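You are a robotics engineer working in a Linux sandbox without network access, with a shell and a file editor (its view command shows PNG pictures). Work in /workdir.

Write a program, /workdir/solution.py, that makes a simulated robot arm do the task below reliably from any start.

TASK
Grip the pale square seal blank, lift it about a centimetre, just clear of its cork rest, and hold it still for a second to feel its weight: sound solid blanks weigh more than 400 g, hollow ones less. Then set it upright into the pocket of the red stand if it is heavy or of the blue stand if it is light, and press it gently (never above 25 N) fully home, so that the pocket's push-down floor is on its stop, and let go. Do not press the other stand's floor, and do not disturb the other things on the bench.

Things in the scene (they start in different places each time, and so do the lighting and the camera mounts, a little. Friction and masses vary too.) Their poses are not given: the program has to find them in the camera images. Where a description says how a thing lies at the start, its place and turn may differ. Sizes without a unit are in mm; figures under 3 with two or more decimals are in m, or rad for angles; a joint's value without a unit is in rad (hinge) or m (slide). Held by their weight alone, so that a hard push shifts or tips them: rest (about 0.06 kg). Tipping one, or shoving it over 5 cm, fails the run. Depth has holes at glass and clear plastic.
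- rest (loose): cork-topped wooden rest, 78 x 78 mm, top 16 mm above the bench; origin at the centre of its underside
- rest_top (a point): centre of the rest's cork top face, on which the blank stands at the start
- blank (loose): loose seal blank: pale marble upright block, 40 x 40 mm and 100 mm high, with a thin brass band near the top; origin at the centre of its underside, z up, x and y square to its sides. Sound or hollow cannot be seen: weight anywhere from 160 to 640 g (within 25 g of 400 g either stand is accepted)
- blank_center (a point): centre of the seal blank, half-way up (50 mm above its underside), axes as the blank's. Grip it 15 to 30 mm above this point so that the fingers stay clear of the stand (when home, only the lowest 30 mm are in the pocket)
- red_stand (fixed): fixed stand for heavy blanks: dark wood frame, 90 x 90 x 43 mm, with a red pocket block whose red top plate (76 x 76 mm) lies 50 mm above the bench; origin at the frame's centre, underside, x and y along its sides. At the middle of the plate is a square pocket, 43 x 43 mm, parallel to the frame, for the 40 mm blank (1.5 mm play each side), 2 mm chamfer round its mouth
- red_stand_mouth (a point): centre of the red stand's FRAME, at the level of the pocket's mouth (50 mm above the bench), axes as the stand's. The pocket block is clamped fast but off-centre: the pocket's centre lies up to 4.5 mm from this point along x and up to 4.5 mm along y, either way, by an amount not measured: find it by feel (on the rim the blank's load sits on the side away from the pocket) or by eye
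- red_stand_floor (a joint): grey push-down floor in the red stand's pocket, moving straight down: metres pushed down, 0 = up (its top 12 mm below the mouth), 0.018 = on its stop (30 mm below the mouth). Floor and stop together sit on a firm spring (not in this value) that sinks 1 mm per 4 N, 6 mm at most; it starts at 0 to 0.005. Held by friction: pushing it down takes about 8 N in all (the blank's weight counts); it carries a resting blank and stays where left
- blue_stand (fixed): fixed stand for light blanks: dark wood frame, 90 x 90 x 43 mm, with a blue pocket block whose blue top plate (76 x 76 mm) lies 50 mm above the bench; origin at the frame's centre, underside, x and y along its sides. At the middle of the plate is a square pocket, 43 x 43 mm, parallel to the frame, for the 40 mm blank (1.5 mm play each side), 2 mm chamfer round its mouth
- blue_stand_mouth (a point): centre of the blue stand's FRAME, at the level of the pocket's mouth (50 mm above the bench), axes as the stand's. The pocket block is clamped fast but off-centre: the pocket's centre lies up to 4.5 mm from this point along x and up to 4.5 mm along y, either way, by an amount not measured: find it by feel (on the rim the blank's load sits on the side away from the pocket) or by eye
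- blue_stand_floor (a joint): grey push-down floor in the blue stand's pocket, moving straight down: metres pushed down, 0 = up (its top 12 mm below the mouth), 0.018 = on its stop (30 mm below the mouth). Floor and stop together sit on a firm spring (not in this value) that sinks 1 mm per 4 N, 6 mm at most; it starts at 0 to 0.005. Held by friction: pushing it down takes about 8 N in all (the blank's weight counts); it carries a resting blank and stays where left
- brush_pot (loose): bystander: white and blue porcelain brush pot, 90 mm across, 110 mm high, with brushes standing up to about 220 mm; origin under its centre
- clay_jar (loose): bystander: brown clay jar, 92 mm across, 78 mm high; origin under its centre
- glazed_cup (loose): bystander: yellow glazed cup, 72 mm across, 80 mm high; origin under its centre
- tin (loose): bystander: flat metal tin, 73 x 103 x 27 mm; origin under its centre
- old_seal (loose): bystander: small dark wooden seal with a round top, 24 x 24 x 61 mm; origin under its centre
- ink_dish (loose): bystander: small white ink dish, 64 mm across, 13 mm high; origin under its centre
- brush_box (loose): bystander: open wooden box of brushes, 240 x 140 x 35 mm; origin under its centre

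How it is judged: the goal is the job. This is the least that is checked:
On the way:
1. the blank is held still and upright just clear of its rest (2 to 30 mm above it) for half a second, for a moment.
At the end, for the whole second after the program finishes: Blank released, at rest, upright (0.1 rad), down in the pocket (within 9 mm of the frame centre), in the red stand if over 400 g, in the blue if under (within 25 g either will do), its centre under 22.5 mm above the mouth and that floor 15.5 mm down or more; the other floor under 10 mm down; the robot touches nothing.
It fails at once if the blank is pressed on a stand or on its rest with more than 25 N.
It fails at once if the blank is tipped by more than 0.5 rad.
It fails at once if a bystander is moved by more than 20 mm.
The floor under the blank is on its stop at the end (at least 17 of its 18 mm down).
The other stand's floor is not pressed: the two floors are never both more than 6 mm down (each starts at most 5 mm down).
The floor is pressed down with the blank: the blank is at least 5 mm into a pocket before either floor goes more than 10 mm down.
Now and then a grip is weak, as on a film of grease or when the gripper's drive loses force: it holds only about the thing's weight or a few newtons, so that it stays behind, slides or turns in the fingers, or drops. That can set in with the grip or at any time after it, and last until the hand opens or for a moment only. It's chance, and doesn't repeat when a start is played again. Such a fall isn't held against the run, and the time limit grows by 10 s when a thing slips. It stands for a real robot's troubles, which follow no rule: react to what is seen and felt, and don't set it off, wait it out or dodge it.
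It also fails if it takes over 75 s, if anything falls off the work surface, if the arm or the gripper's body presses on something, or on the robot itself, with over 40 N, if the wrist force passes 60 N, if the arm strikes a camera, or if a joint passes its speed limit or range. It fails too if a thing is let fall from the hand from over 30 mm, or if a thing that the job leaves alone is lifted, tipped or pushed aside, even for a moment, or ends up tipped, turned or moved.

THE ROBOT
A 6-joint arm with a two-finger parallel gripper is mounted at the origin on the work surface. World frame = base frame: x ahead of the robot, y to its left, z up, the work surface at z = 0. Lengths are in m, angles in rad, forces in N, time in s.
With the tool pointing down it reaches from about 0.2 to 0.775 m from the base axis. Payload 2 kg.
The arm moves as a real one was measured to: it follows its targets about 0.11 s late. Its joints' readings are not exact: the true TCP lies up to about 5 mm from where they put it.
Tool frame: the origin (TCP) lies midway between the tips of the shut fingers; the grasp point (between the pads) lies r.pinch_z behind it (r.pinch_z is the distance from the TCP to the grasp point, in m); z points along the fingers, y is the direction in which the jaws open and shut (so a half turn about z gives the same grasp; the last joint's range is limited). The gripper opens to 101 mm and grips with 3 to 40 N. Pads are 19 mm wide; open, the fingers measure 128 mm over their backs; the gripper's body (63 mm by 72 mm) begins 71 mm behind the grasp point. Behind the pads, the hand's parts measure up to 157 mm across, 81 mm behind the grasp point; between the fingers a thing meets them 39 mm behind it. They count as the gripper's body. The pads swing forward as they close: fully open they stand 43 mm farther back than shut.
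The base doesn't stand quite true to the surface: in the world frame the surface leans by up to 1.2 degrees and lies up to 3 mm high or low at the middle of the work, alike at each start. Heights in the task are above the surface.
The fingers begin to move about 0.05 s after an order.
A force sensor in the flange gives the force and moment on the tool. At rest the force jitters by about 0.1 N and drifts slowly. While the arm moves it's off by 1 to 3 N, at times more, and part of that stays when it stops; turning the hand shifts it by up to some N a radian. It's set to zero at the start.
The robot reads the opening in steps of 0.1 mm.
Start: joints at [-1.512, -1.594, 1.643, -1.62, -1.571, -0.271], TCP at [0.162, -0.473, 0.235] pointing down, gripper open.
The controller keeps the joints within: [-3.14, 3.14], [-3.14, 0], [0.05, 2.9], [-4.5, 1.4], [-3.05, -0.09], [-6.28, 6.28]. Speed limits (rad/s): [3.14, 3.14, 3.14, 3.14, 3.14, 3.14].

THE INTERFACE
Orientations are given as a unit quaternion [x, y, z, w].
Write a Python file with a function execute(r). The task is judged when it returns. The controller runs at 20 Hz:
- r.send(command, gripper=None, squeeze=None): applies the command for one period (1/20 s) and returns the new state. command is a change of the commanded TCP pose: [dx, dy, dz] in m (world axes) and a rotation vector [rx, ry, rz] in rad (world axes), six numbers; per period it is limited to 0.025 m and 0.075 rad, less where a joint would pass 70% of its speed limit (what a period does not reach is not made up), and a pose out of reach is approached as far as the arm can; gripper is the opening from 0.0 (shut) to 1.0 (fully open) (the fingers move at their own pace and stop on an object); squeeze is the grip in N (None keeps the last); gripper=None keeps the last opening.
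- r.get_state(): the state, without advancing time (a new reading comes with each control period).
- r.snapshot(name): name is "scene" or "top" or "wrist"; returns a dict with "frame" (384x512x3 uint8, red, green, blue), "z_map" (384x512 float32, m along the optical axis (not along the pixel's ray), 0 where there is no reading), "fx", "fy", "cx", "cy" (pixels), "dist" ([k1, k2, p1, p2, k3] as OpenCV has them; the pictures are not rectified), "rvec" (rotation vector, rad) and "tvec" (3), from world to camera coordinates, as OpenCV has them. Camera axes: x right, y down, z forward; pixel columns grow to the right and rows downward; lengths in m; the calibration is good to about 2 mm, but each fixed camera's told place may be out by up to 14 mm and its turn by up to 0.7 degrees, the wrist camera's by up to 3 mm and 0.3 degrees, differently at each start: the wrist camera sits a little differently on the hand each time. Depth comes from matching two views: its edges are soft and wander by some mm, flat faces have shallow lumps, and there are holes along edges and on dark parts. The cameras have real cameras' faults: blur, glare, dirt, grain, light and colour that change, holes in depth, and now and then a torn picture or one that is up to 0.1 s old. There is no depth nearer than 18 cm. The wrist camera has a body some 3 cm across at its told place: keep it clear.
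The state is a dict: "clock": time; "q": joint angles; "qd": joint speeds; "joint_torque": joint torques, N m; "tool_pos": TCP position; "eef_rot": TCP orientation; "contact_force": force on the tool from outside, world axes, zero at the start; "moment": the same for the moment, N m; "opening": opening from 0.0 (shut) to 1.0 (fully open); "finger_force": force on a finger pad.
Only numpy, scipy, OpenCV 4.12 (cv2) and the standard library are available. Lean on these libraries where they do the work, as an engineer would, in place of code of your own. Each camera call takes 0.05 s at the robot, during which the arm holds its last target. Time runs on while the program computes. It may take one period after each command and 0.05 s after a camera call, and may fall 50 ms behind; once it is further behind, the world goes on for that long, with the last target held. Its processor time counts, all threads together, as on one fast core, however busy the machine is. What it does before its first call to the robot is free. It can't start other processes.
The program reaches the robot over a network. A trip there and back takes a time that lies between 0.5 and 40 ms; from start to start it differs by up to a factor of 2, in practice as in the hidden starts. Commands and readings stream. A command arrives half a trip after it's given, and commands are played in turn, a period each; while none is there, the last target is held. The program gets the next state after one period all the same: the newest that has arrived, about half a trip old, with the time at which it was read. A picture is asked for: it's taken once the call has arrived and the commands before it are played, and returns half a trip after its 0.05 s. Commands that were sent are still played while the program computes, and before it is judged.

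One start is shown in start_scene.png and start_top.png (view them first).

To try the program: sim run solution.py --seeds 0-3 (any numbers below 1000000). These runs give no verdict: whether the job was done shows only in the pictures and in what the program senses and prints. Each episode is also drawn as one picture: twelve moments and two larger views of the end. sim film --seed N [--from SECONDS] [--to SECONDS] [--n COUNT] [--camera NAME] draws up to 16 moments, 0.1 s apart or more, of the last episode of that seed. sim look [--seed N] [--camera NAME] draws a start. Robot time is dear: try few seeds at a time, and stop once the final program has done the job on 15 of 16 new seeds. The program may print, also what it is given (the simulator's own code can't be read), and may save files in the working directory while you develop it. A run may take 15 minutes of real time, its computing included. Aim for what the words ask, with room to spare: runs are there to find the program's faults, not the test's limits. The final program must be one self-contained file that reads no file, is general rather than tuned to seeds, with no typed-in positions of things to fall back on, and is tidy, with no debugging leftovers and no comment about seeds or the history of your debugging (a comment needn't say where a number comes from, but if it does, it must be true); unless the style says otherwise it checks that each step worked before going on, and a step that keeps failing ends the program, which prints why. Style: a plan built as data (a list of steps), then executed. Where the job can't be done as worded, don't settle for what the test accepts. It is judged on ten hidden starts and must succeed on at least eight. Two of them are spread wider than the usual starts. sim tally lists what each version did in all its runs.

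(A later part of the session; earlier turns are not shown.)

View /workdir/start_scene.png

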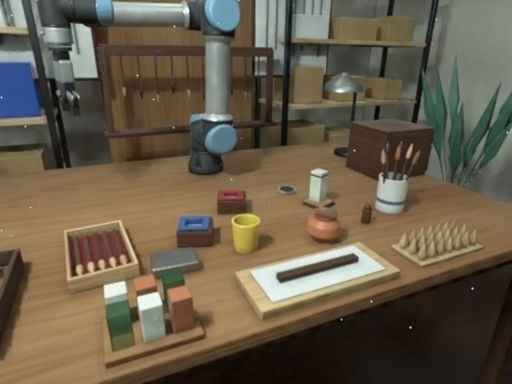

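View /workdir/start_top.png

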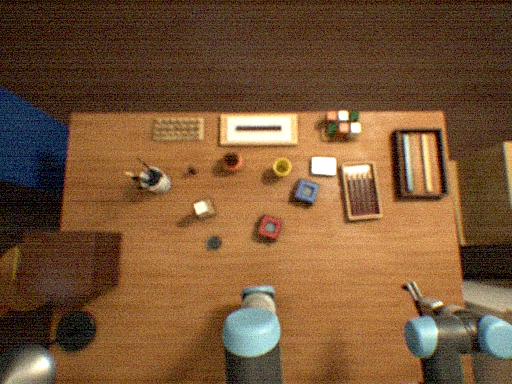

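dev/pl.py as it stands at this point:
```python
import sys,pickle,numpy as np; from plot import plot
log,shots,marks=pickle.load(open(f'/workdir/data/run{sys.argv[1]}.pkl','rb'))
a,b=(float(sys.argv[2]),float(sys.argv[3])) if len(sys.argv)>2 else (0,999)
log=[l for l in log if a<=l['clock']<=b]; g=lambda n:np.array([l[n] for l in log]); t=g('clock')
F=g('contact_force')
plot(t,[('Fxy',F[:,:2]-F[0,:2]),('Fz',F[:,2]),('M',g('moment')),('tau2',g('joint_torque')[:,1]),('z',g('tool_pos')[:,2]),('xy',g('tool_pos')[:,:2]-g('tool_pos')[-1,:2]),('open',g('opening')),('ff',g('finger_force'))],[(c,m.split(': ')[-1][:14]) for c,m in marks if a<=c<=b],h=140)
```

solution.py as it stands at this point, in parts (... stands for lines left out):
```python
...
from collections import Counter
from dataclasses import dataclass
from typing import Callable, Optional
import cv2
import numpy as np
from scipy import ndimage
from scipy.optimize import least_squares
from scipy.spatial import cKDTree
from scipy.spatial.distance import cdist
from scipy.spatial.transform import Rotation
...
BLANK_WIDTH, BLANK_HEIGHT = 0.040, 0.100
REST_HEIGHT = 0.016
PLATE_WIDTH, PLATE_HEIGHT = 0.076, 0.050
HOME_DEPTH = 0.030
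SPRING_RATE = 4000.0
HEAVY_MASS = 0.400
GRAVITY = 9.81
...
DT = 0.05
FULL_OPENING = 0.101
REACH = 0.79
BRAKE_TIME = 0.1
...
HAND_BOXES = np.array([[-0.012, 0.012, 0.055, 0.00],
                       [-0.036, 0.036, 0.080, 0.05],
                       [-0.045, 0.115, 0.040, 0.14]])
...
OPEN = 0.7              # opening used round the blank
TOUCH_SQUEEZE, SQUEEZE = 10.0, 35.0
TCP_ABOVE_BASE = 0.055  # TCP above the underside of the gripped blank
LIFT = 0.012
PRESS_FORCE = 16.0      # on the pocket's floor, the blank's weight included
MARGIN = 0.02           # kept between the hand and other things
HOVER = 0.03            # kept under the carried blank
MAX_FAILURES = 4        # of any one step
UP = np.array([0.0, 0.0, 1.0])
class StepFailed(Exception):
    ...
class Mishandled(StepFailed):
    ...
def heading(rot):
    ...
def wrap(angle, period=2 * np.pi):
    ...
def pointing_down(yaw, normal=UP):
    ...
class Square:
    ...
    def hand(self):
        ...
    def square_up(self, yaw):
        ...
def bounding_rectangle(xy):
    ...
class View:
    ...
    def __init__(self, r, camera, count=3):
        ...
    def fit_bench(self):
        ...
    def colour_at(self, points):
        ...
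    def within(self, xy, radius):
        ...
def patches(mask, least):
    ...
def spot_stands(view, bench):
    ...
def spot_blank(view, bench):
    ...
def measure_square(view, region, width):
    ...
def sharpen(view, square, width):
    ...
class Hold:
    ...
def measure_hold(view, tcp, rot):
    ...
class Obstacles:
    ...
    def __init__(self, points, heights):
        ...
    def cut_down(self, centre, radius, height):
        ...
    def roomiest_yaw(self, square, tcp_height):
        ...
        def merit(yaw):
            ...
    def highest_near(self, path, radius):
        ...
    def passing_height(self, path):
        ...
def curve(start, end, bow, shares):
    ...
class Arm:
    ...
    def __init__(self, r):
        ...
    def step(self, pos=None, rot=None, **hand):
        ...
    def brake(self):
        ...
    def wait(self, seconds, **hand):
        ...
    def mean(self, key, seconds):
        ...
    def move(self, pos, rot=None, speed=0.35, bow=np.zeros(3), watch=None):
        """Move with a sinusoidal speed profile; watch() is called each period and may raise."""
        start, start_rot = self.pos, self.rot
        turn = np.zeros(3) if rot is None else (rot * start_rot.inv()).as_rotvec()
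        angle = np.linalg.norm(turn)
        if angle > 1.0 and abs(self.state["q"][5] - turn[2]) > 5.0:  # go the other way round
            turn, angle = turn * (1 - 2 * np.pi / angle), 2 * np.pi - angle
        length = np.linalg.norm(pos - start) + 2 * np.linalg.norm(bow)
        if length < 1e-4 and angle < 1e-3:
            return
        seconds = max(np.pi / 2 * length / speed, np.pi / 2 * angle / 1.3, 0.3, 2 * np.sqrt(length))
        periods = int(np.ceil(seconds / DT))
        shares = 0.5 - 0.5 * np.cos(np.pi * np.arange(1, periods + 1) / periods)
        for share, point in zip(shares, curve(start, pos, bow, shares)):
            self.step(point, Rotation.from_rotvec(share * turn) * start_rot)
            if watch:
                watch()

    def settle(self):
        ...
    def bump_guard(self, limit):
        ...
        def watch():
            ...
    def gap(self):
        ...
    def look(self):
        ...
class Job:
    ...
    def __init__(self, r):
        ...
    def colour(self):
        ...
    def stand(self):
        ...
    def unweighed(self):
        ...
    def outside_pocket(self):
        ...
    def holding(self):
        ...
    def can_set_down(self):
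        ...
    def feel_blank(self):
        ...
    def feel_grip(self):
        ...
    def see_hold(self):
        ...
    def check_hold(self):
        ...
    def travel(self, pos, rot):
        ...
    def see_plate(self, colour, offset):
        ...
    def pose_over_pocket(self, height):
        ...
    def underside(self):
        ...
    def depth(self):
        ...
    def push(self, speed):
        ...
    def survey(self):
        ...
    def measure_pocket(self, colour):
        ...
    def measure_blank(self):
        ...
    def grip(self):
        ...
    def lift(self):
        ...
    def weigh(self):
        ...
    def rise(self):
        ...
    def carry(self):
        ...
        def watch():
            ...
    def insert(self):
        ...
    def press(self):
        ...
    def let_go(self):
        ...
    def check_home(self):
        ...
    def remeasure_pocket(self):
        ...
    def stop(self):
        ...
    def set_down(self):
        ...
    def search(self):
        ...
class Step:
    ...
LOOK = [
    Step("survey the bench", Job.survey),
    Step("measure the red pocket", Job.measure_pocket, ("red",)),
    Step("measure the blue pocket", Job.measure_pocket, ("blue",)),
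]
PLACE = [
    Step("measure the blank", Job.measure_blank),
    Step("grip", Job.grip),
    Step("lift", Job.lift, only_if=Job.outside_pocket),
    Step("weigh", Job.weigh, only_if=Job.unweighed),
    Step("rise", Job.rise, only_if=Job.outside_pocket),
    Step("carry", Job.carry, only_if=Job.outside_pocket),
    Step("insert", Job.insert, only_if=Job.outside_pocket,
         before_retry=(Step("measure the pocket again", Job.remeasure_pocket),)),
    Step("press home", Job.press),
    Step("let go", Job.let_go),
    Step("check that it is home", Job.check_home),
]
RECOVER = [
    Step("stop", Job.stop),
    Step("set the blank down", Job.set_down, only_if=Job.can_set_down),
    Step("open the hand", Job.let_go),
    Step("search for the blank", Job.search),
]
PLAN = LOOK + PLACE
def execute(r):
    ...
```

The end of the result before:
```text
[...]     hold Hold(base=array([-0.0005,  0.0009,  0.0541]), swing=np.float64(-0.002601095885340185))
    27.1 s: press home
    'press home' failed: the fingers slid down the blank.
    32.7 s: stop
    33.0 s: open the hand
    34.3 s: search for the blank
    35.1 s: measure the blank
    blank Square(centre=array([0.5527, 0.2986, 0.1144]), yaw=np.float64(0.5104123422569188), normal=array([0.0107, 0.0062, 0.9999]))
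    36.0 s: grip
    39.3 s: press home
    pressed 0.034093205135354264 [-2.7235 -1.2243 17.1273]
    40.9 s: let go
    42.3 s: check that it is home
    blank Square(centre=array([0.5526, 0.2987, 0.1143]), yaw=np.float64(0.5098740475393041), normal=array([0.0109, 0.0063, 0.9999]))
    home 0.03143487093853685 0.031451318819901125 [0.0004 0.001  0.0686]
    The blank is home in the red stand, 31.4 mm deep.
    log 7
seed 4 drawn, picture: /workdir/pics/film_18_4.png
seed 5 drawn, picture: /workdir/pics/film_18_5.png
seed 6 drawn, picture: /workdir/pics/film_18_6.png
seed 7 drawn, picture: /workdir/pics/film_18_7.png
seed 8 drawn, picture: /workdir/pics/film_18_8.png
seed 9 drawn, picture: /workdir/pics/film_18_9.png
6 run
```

```bash
cd /workdir/dev; python3 pl.py 6 17 31; cp ../pics/b.png ../pics/b0.png; python3 pl.py 7 17 35;  cp ../pics/b.png ../pics/b1.png; python3 - <<'E'
import pickle,numpy as np,cv2
np.set_printoptions(precision=3,suppress=True,linewidth=200)
cv2.imwrite('../pics/b.png',np.vstack([cv2.imread(f'../pics/b{k}.png') for k in range(2)]))
log,_,m=pickle.load(open('../data/run4.pkl','rb'))
for l in log[:260:8]: print(round(l['clock'],2),l['q'],l['qd'],l['tool_pos'])
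log,_,m=pickle.load(open('../data/run5.pkl','rb'))
print([(round(l['clock'],2),round(l['finger_force'],1),round(l['opening'],3)) for l in log if 12.1<l['clock']<13.4])
E
```

View /workdir/pics/b.png

```text
0.05 [-1.512 -1.594  1.643 -1.62  -1.571 -0.271] [ 0.001 -0.003  0.     0.003 -0.     0.001] [ 0.162 -0.473  0.235]
0.72 [-1.512 -1.595  1.576 -1.553 -1.571 -0.271] [-0.002 -0.    -0.228  0.213 -0.    -0.002] [ 0.162 -0.473  0.262]
1.12 [-1.5   -1.615  1.579 -1.535 -1.571 -0.218] [ 0.084 -0.132  0.126  0.01  -0.002  0.347] [ 0.167 -0.462  0.268]
1.52 [-1.441 -1.699  1.655 -1.527 -1.571  0.02 ] [ 0.224 -0.276  0.241  0.037  0.003  0.83 ] [ 0.19  -0.416  0.268]
1.93 [-1.312 -1.825  1.755 -1.501 -1.571  0.453] [ 0.442 -0.326  0.242  0.089 -0.001  1.326] [ 0.228 -0.337  0.268]
2.33 [-1.075 -1.94   1.831 -1.463 -1.571  1.093] [ 0.758 -0.206  0.126  0.084 -0.001  1.847] [ 0.278 -0.232  0.268]
2.73 [-0.712 -1.965  1.846 -1.452 -1.571  1.917] [ 1.006  0.097 -0.058 -0.042 -0.001  2.176] [ 0.334 -0.112  0.268]
3.12 [-0.318 -1.864  1.783 -1.489 -1.571  2.787] [ 0.911  0.381 -0.261 -0.116 -0.002  2.07 ] [0.391 0.012 0.268]
3.52 [-0.01  -1.687  1.644 -1.528 -1.571  3.542] [ 0.624  0.48  -0.416 -0.059  0.001  1.655] [0.444 0.129 0.268]
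3.92 [ 0.185 -1.503  1.465 -1.533 -1.571  4.112] [ 0.369  0.427 -0.459  0.032 -0.001  1.173] [0.487 0.228 0.268]
4.33 [ 0.295 -1.357  1.297 -1.511 -1.571  4.488] [ 0.189  0.29  -0.358  0.066  0.002  0.689] [0.517 0.298 0.268]
4.72 [ 0.343 -1.279  1.198 -1.49  -1.571  4.667] [ 0.054  0.09  -0.114  0.027  0.002  0.199] [0.532 0.332 0.268]
5.12 [ 0.347 -1.274  1.267 -1.564 -1.571  4.685] [-0.001  0.003  0.523 -0.523 -0.002 -0.001] [0.534 0.336 0.239]
5.53 [ 0.347 -1.259  1.437 -1.748 -1.571  4.685] [ 0.001  0.027  0.129 -0.153 -0.004 -0.004] [0.533 0.336 0.164]
6.16 [ 0.347 -1.258  1.445 -1.758 -1.571  4.683] [-0.003 -0.006  0.004 -0.003  0.002 -0.05 ] [0.534 0.335 0.161]
6.56 [ 0.338 -1.267  1.457 -1.761 -1.571  4.595] [-0.04  -0.042  0.051 -0.013  0.002 -0.396] [0.533 0.33  0.161]
6.96 [ 0.316 -1.29   1.487 -1.768 -1.571  4.365] [-0.076 -0.075  0.092 -0.02  -0.002 -0.735] [0.531 0.314 0.161]
7.36 [ 0.28  -1.324  1.53  -1.777 -1.571  4.009] [-0.107 -0.097  0.121 -0.028  0.002 -1.027] [0.528 0.291 0.161]
7.76 [ 0.231 -1.366  1.582 -1.787 -1.571  3.547] [-0.141 -0.11   0.133 -0.024 -0.002 -1.257] [0.524 0.261 0.162]
8.16 [ 0.171 -1.411  1.635 -1.795 -1.571  3.009] [-0.163 -0.114  0.129 -0.016 -0.    -1.404] [0.519 0.225 0.162]
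8.56 [ 0.103 -1.455  1.685 -1.801 -1.571  2.429] [-0.176 -0.106  0.116 -0.011 -0.001 -1.463] [0.514 0.188 0.162]
8.96 [ 0.031 -1.495  1.728 -1.804 -1.571  1.844] [-0.178 -0.091  0.095 -0.008  0.    -1.425] [0.509 0.15  0.163]
9.36 [-0.038 -1.527  1.762 -1.805 -1.571  1.294] [-0.167 -0.072  0.075 -0.001  0.002 -1.294] [0.504 0.115 0.163]
9.76 [-0.1   -1.552  1.786 -1.805 -1.571  0.815] [-0.141 -0.049  0.049 -0.    -0.    -1.072] [0.5   0.084 0.163]
10.16 [-0.15  -1.568  1.802 -1.805 -1.571  0.441] [-0.104 -0.031  0.03  -0.001 -0.    -0.777] [0.497 0.06  0.163]
10.56 [-0.183 -1.577  1.811 -1.805 -1.571  0.196] [-0.058 -0.014  0.012  0.002 -0.003 -0.432] [0.495 0.045 0.164]
10.96 [-0.196 -1.58   1.814 -1.805 -1.571  0.097] [-0.006 -0.001  0.002 -0.     0.001 -0.062] [0.494 0.038 0.164]
11.59 [-0.199 -1.581  1.815 -1.804 -1.571  0.096] [-0.072 -0.019  0.013  0.005  0.     0.065] [0.494 0.037 0.164]
11.99 [-0.327 -1.607  1.833 -1.797 -1.571  0.207] [-0.538 -0.071  0.043  0.036 -0.002  0.463] [ 0.485 -0.023  0.166]
12.39 [-0.575 -1.603  1.816 -1.783 -1.571  0.436] [-0.611  0.102 -0.135  0.033 -0.001  0.622] [ 0.467 -0.143  0.172]
12.79 [-0.76  -1.546  1.747 -1.772 -1.571  0.652] [-0.279  0.132 -0.153  0.02  -0.001  0.372] [ 0.451 -0.244  0.176]
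13.19 [-0.797 -1.527  1.725 -1.769 -1.571  0.705] [ 0.001  0.    -0.003 -0.002  0.002  0.005] [ 0.447 -0.266  0.177]
13.83 [-0.794 -1.511  1.772 -1.826 -1.574  0.643] [ 0.019  0.104  0.267 -0.326 -0.018 -0.349] [ 0.447 -0.265  0.152]
[(12.15, 0.0, 0.661), (12.2, 0.0, 0.598), (12.25, 0.0, 0.535), (12.3, 0.0, 0.471), (12.35, 0.0, 0.408), (12.4, 13.1, 0.395), (12.45, 13.0, 0.395), (12.5, 13.0, 0.395), (12.55, 13.0, 0.395), (12.6, 9.8, 0.395), (12.65, 8.3, 0.395), (12.7, 8.1, 0.395), (12.75, 8.1, 0.395), (12.8, 8.0, 0.395), (12.85, 8.0, 0.395), (12.9, 8.0, 0.395), (12.95, 8.0, 0.395), (13.0, 8.0, 0.395), (13.05, 8.0, 0.395), (13.1, 8.0, 0.395), (13.15, 8.0, 0.395), (13.2, 8.0, 0.395), (13.25, 8.0, 0.395), (13.3, 0.0, 0.436), (13.35, 0.0, 0.498)]
```

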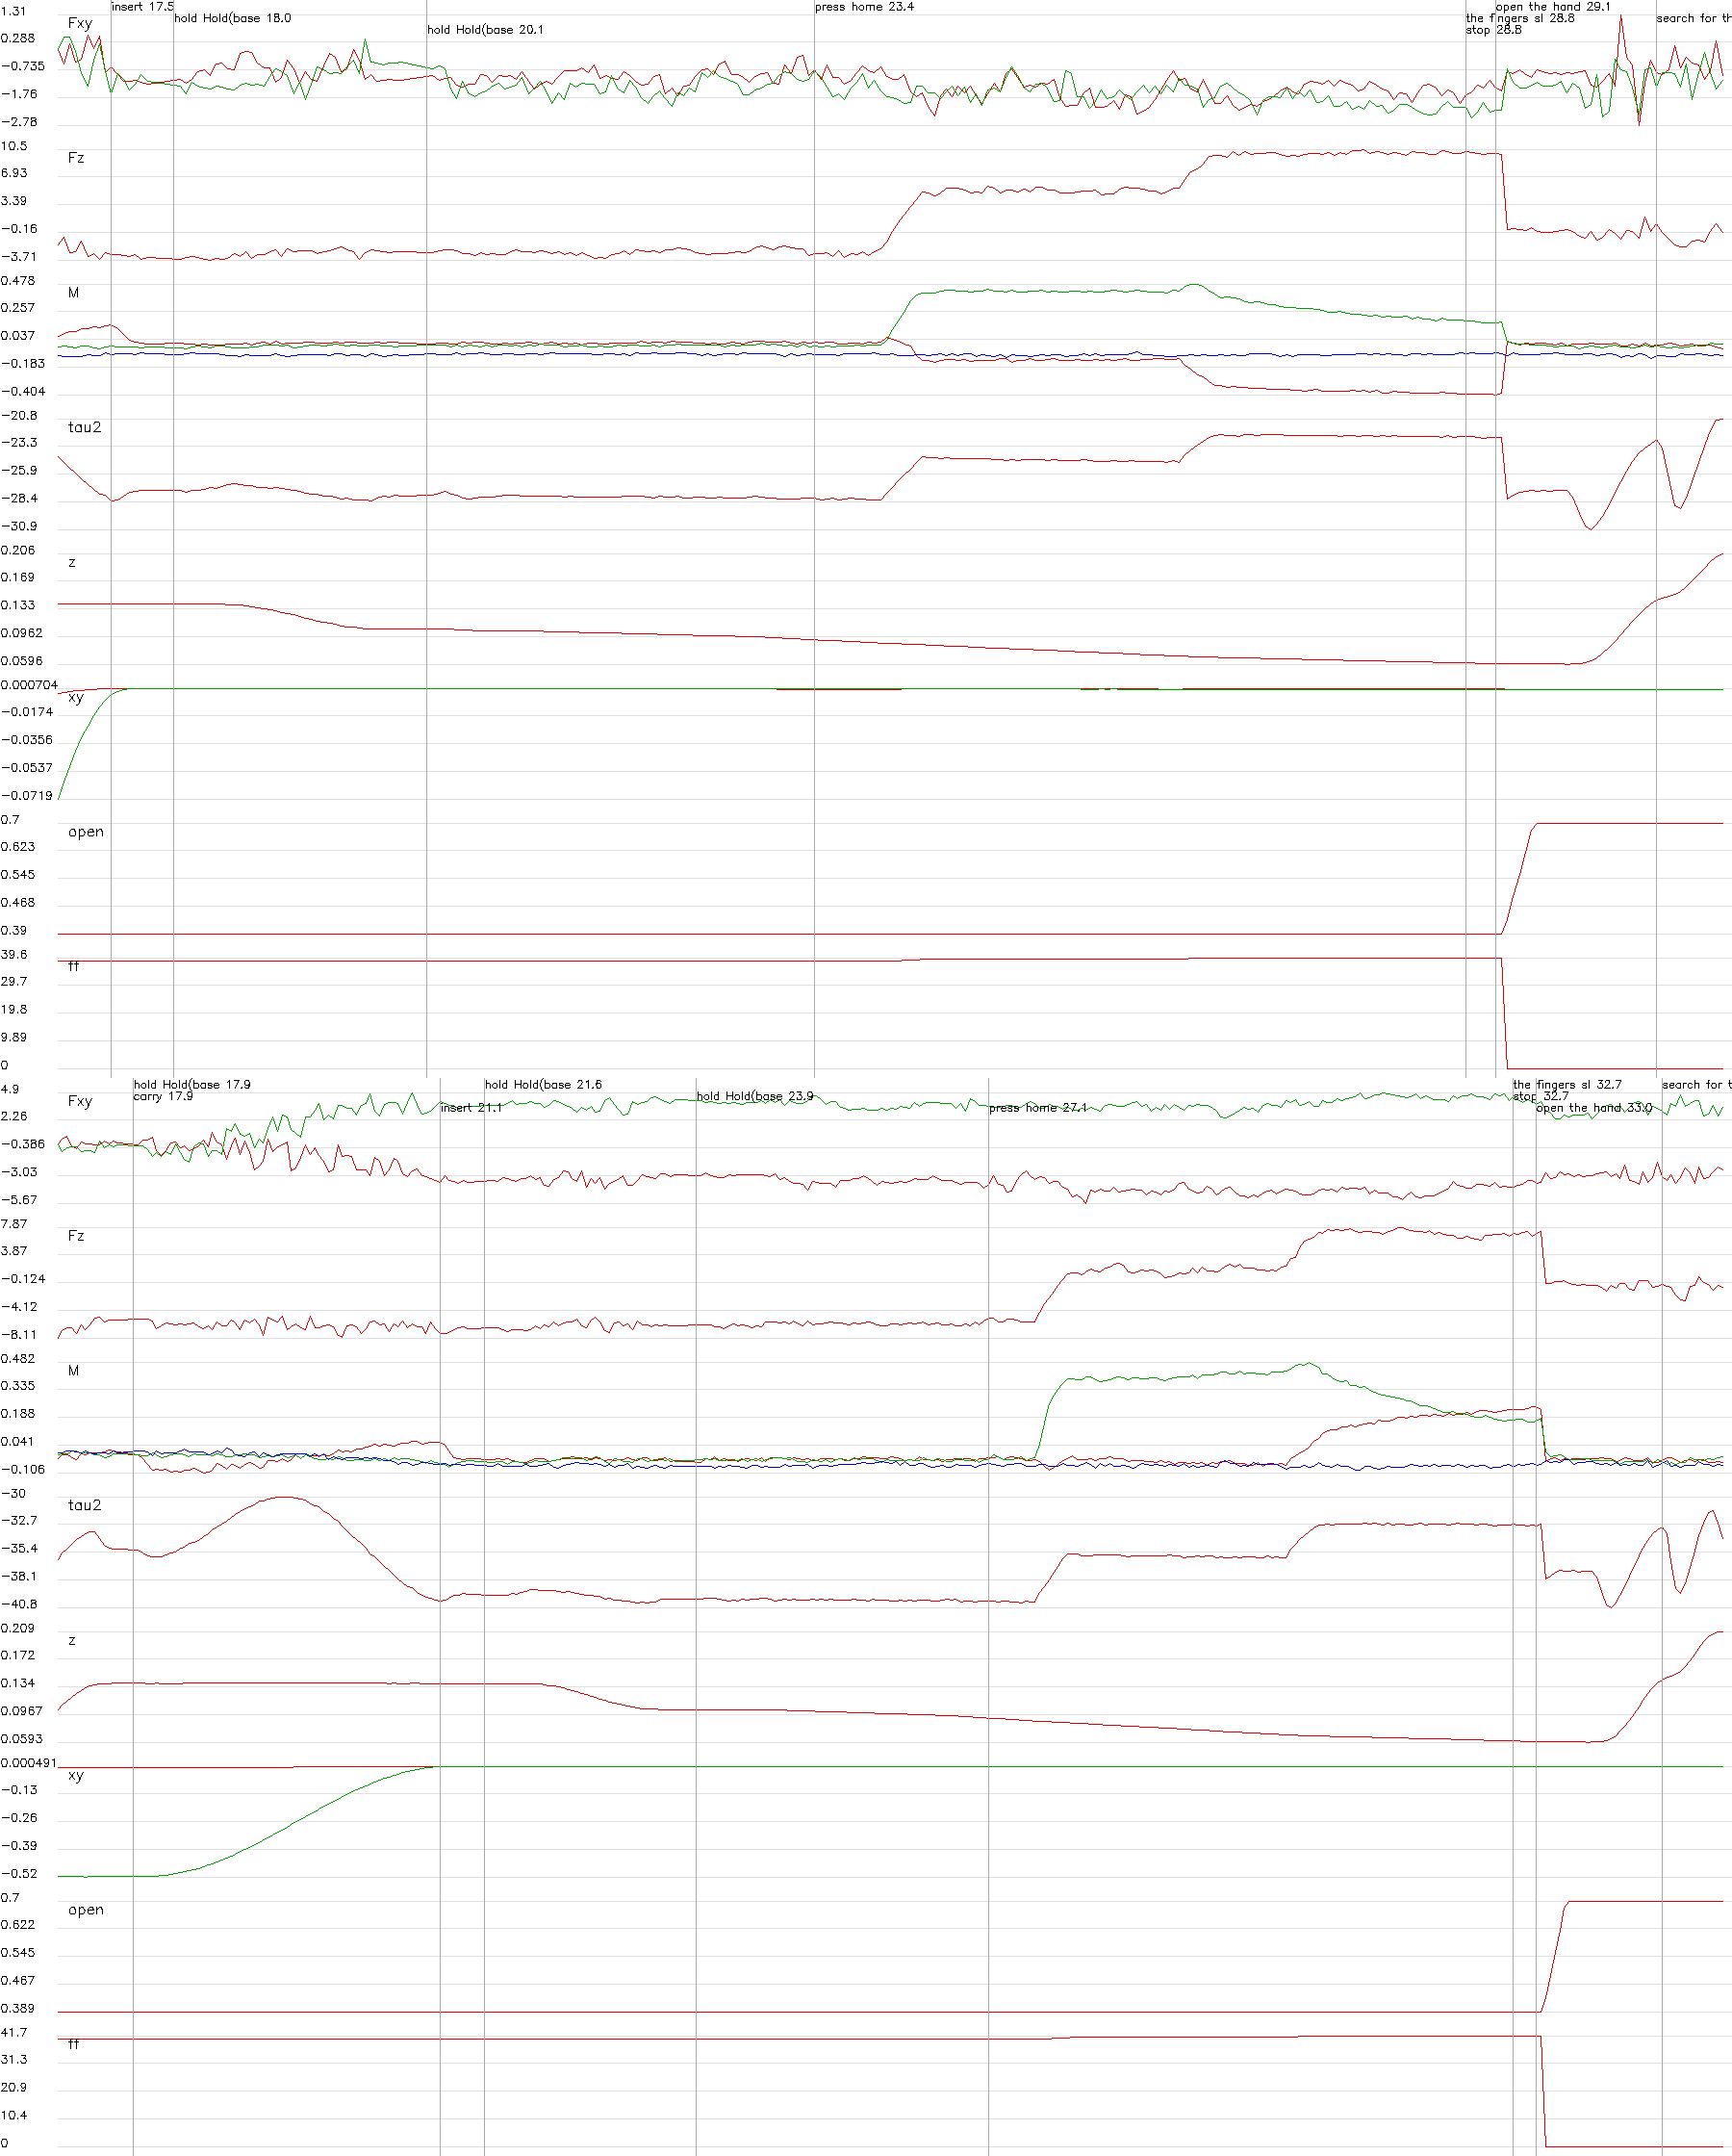

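```bash
cd /workdir; python3 - <<'E'
s=open('solution.py').read()
a=s.index("        angle = np.linalg.norm(turn)\n"); b=s.index("        periods = int")
s=s[:a]+'''        sweep = wrap(np.arctan2(pos[1], pos[0]) - np.arctan2(start[1], start[0]))
        if np.linalg.norm(turn) > 1.0:  # go whichever way round asks less of the last joint
            turn = min(turn, turn * (1 - 2 * np.pi / np.linalg.norm(turn)),
                       key=lambda t: abs(sweep - t[2]) + 10 * (abs(self.state["q"][5] + sweep - t[2]) > 5.0))
        angle = max(np.linalg.norm(turn), 0.75 * abs(sweep - turn[2]))
        length = np.linalg.norm(pos - start) + 2 * np.linalg.norm(bow)
        if length < 1e-4 and angle < 1e-3:
            return
        seconds = max(np.pi / 2 * length / speed, np.pi / 2 * angle / 1.3, 0.3, 2 * np.sqrt(length))
'''+s[b:]
open('solution.py','w').write(s)
E
cat > dev/inj_rim.py <<'E'

_mp=Job.measure_pocket
def _bad(self,c):
    _mp(self,c); self.stands[c].centre=self.stands[c].centre+OFF
LOOK[1:]=[Step('m red',_bad,('red',)),Step('m blue',_bad,('blue',))]; PLAN=LOOK+PLACE
E
cat > dev/inj_drop.py <<'E'

_send=_Rec.send
def _s(s,c,**k):
    t=[c for c,m in s.marks if m.endswith(': '+PHASE)]
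    if t and not hasattr(s,'done') and s.log[-1]['clock']>t[0]+DELAY: s.done=1; k['squeeze']=SQ; print('INJECT')
    return _send(s,c,**k)
_Rec.send=_s
E
(cat solution.py dev/rec.py; echo "OFF=np.array([.005,.003,0])"; cat dev/inj_rim.py) > dev/s1.py
(cat solution.py dev/rec.py; echo "OFF=np.array([-.002,.0022,0])"; cat dev/inj_rim.py) > dev/s2.py
(cat solution.py dev/rec.py; echo "PHASE,DELAY,SQ='carry',1.2,3"; cat dev/inj_drop.py) > dev/s3.py
sim run dev/s1.py --seeds 7 | cut -c1-150;  sim run dev/s2.py --seeds 6 | cut -c1-150;  sim run dev/s3.py --seeds 9 | cut -c1-150
```

```text
seed 7: ran (43.27 s, 0.63 s of it while the program computed)
  peaks (forces smoothed over 0.04 s; joint_speed as a share of its limit): {'wrist_N': 15.51, 'joint_speed': 0.33}
  printed:
    0.0 s: survey the bench
    0.1 s: m red
    red Square(centre=array([0.538 , 0.3395, 0.0468]), yaw=np.float64(1.9717901411156347), normal=array([0.0115, 0.0103, 0.9999])) [0.534  0.3363 0.04
    5.8 s: m blue
    blue Square(centre=array([0.491 , 0.0456, 0.0492]), yaw=np.float64(-0.2513054786047432), normal=array([0.0172, 0.0029, 0.9998])) [0.4946 0.039  0.
    9.0 s: measure the blank
    blank Square(centre=array([ 0.4465, -0.2626,  0.1168]), yaw=np.float64(-1.3868253481956057), normal=array([ 0.012 , -0.0038,  0.9999]))
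    11.1 s: grip
    15.4 s: lift
    hold Hold(base=array([-0.0001, -0.0006,  0.0539]), swing=np.float64(-0.009938357413201525))
    16.4 s: weigh
    hold Hold(base=array([-0.0001, -0.0005,  0.0539]), swing=np.float64(-0.010754842493269681))
    The blank weighs 181 g: blue stand.
    18.1 s: rise
    route 0.1385330670928546 [-0.  0.  0.]
    hold Hold(base=array([-0.    , -0.0005,  0.0541]), swing=np.float64(-0.009691474294317147))
    19.4 s: carry
    21.7 s: insert
    hold Hold(base=array([-0.    , -0.0006,  0.0536]), swing=np.float64(-0.008393701815855638))
    hold Hold(base=array([-0.0001, -0.0007,  0.0585]), swing=np.float64(-0.007143949751333411))
    'insert' failed: the blank caught on its way into the pocket.
    25.7 s: measure the pocket again
    blue Square(centre=array([0.4908, 0.0462, 0.049 ]), yaw=np.float64(-0.25171057785450474), normal=array([0.0173, 0.0029, 0.9998])) [0.496  0.0486 0
    hold Hold(base=array([ 0.    , -0.0006,  0.0543]), swing=np.float64(-0.007823515216538604))
    29.7 s: insert
    hold Hold(base=array([-0.    , -0.0006,  0.0541]), swing=np.float64(-0.006873918129824605))
    hold Hold(base=array([ 0.0001, -0.0007,  0.0537]), swing=np.float64(-0.00548811085663155))
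    35.2 s: press home
    pressed 0.033147818104096706 [-2.1454  0.2092 17.1585]
    39.7 s: let go
    41.1 s: check that it is home
    blank Square(centre=array([0.4925, 0.0466, 0.1184]), yaw=np.float64(-0.25446460118125896), normal=array([0.0174, 0.0029, 0.9998]))
    home 0.030565381578454967 0.030444462951276733 [0.0017 0.0004 0.0694]
    The blank is home in the blue stand, 30.6 mm deep.
    log 8
seed 7 drawn, picture: /workdir/pics/film_19_7.png
1 run
seed 6: ran (40.99 s, 0.37 s of it while the program computed)
  peaks (forces smoothed over 0.04 s; joint_speed as a share of its limit): {'wrist_N': 12.83, 'joint_speed': 0.26}
  printed:
    0.0 s: survey the bench
    0.1 s: m red
    red Square(centre=array([0.5533, 0.0077, 0.0489]), yaw=np.float64(-0.1915589569029857), normal=array([0.015 , 0.0008, 0.9999])) [0.5522 0.0047 0.0
    4.4 s: m blue
    blue Square(centre=array([0.5415, 0.3602, 0.0471]), yaw=np.float64(0.432744179682625), normal=array([0.0157, 0.0065, 0.9999])) [0.5408 0.3571 0.04
    6.5 s: measure the blank
    blank Square(centre=array([ 0.5462, -0.1671,  0.116 ]), yaw=np.float64(-0.43678965344410114), normal=array([ 0.0134, -0.0014,  0.9999]))
    9.5 s: grip
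    13.8 s: lift
    hold Hold(base=array([-0.0002,  0.0006,  0.0557]), swing=np.float64(-0.013728986058976137))
    14.8 s: weigh
    hold Hold(base=array([-0.0003,  0.0006,  0.0567]), swing=np.float64(-0.014929605592470412))
    The blank weighs 532 g: red stand.
    16.4 s: rise
    route 0.13872189874430782 [-0.  0.  0.]
    hold Hold(base=array([-0.0002,  0.0006,  0.0567]), swing=np.float64(-0.012845611398511555))
    17.7 s: carry
    19.1 s: insert
    hold Hold(base=array([-0.0001,  0.0006,  0.0561]), swing=np.float64(-0.01208696497297433))
    hold Hold(base=array([-0.0003,  0.0006,  0.056 ]), swing=np.float64(-0.014824987185103625))
    'insert' failed: the blank caught on its way into the pocket.
    23.4 s: measure the pocket again
    red Square(centre=array([0.5542, 0.0079, 0.0487]), yaw=np.float64(-0.1930857786118863), normal=array([0.015 , 0.001 , 0.9999])) [0.5513 0.0099 0.0
    hold Hold(base=array([0.    , 0.0007, 0.0558]), swing=np.float64(-0.010693055268766375))
    27.5 s: insert
    hold Hold(base=array([-0.0001,  0.0006,  0.056 ]), swing=np.float64(-0.010585499945694883))
    hold Hold(base=array([-0.0002,  0.0006,  0.0563]), swing=np.float64(-0.012309999553502196))
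    32.9 s: press home
    pressed 0.035403102982067815 [-2.7108  0.2174 16.5971]
    37.5 s: let go
    38.9 s: check that it is home
    blank Square(centre=array([0.5552, 0.0084, 0.1177]), yaw=np.float64(-0.1917756892581804), normal=array([0.0151, 0.0009, 0.9999]))
    home 0.030993928842055443 0.03130546769571177 [0.0011 0.0005 0.069 ]
    The blank is home in the red stand, 31.0 mm deep.
    log 9
seed 6 drawn, picture: /workdir/pics/film_20_6.png
1 run
seed 9: stopped at 47.98 s: the program stopped with an error, or used up its computing time (47.98 s, 0.52 s of it while the program computed)
  peaks (forces smoothed over 0.04 s; joint_speed as a share of its limit): {'wrist_N': 11.46, 'joint_speed': 0.4}
  printed:
    Traceback (most recent call last):
      File "/workdir/dev/s3.py", line 791, in execute
        pickle.dump((q.log,q.shots,q.marks),open(f'/workdir/data/run{k}.pkl','wb'))
        ~~~~~~~~~~~^^^^^^^^^^^^^^^^^^^^^^^^^^^^^^^^^^^^^^^^^^^^^^^^^^^^^^^^^^^^^^^^
    OSError: [Errno 27] File too large
    0.0 s: survey the bench
    0.1 s: measure the red pocket
    red Square(centre=array([0.5523, 0.2977, 0.0458]), yaw=np.float64(0.512883748508616), normal=array([0.0106, 0.0062, 0.9999])) [0.5722 0.3034 0.045
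    5.5 s: measure the blue pocket
    blue Square(centre=array([ 0.4456, -0.1043,  0.049 ]), yaw=np.float64(-0.5088459455341994), normal=array([0.011 , 0.0033, 0.9999])) [ 0.4578 -0.10
    8.0 s: measure the blank
    blank Square(centre=array([ 0.5449, -0.221 ,  0.1147]), yaw=np.float64(-1.0244850165736321), normal=array([0.0114, 0.0036, 0.9999]))
    9.3 s: grip
    13.7 s: lift
    hold Hold(base=array([-0.0003,  0.0009,  0.0525]), swing=np.float64(0.0025354776233282757))
    14.6 s: weigh
    hold Hold(base=array([-0.0003,  0.001 ,  0.0522]), swing=np.float64(0.002611008849616998))
    The blank weighs 592 g: red stand.
    16.3 s: rise
    route 0.13927496751022894 [-0.  0.  0.]
    hold Hold(base=array([-0.0003,  0.001 ,  0.0539]), swing=np.float64(0.0017339204327593374))
    17.6 s: carry
    INJECT
    'carry' failed: the grip has gone weak.
    19.0 s: stop
    19.3 s: set the blank down
    23.4 s: open the hand
    24.7 s: search for the blank
    25.5 s: measure the blank
    blank Square(centre=array([ 0.5482, -0.0346,  0.0978]), yaw=np.float64(1.0373687678741976), normal=array([0.0113, 0.001 , 0.9999]))
    28.0 s: grip
    31.0 s: lift
    hold Hold(base=array([-0.0006,  0.0007,  0.0527]), swing=np.float64(1.3135132974628274e-05))
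    31.9 s: rise
    route 0.13927496751022894 [-0.  0.  0.]
    hold Hold(base=array([-0.0004,  0.0008,  0.0539]), swing=np.float64(0.002737593967006394))
    33.5 s: carry
    35.8 s: insert
    hold Hold(base=array([-0.0008,  0.0012,  0.0542]), swing=np.float64(0.00043980864164684517))
    hold Hold(base=array([-0.0006,  0.0011,  0.0528]), swing=np.float64(0.007606824135644767))
    41.5 s: press home
    pressed 0.03178501426223507 [-3.1937 -0.705  16.8342]
    45.8 s: let go
    47.2 s: check that it is home
    blank Square(centre=array([0.5525, 0.2985, 0.1144]), yaw=np.float64(0.5091972423810844), normal=array([0.0109, 0.0063, 0.9999]))
    home 0.031427558058710114 0.03145127909026289 [0.0002 0.0008 0.0686]
    The blank is home in the red stand, 31.4 mm deep.
    log 10
seed 9 drawn, picture: /workdir/pics/film_21_9.png
1 run
```

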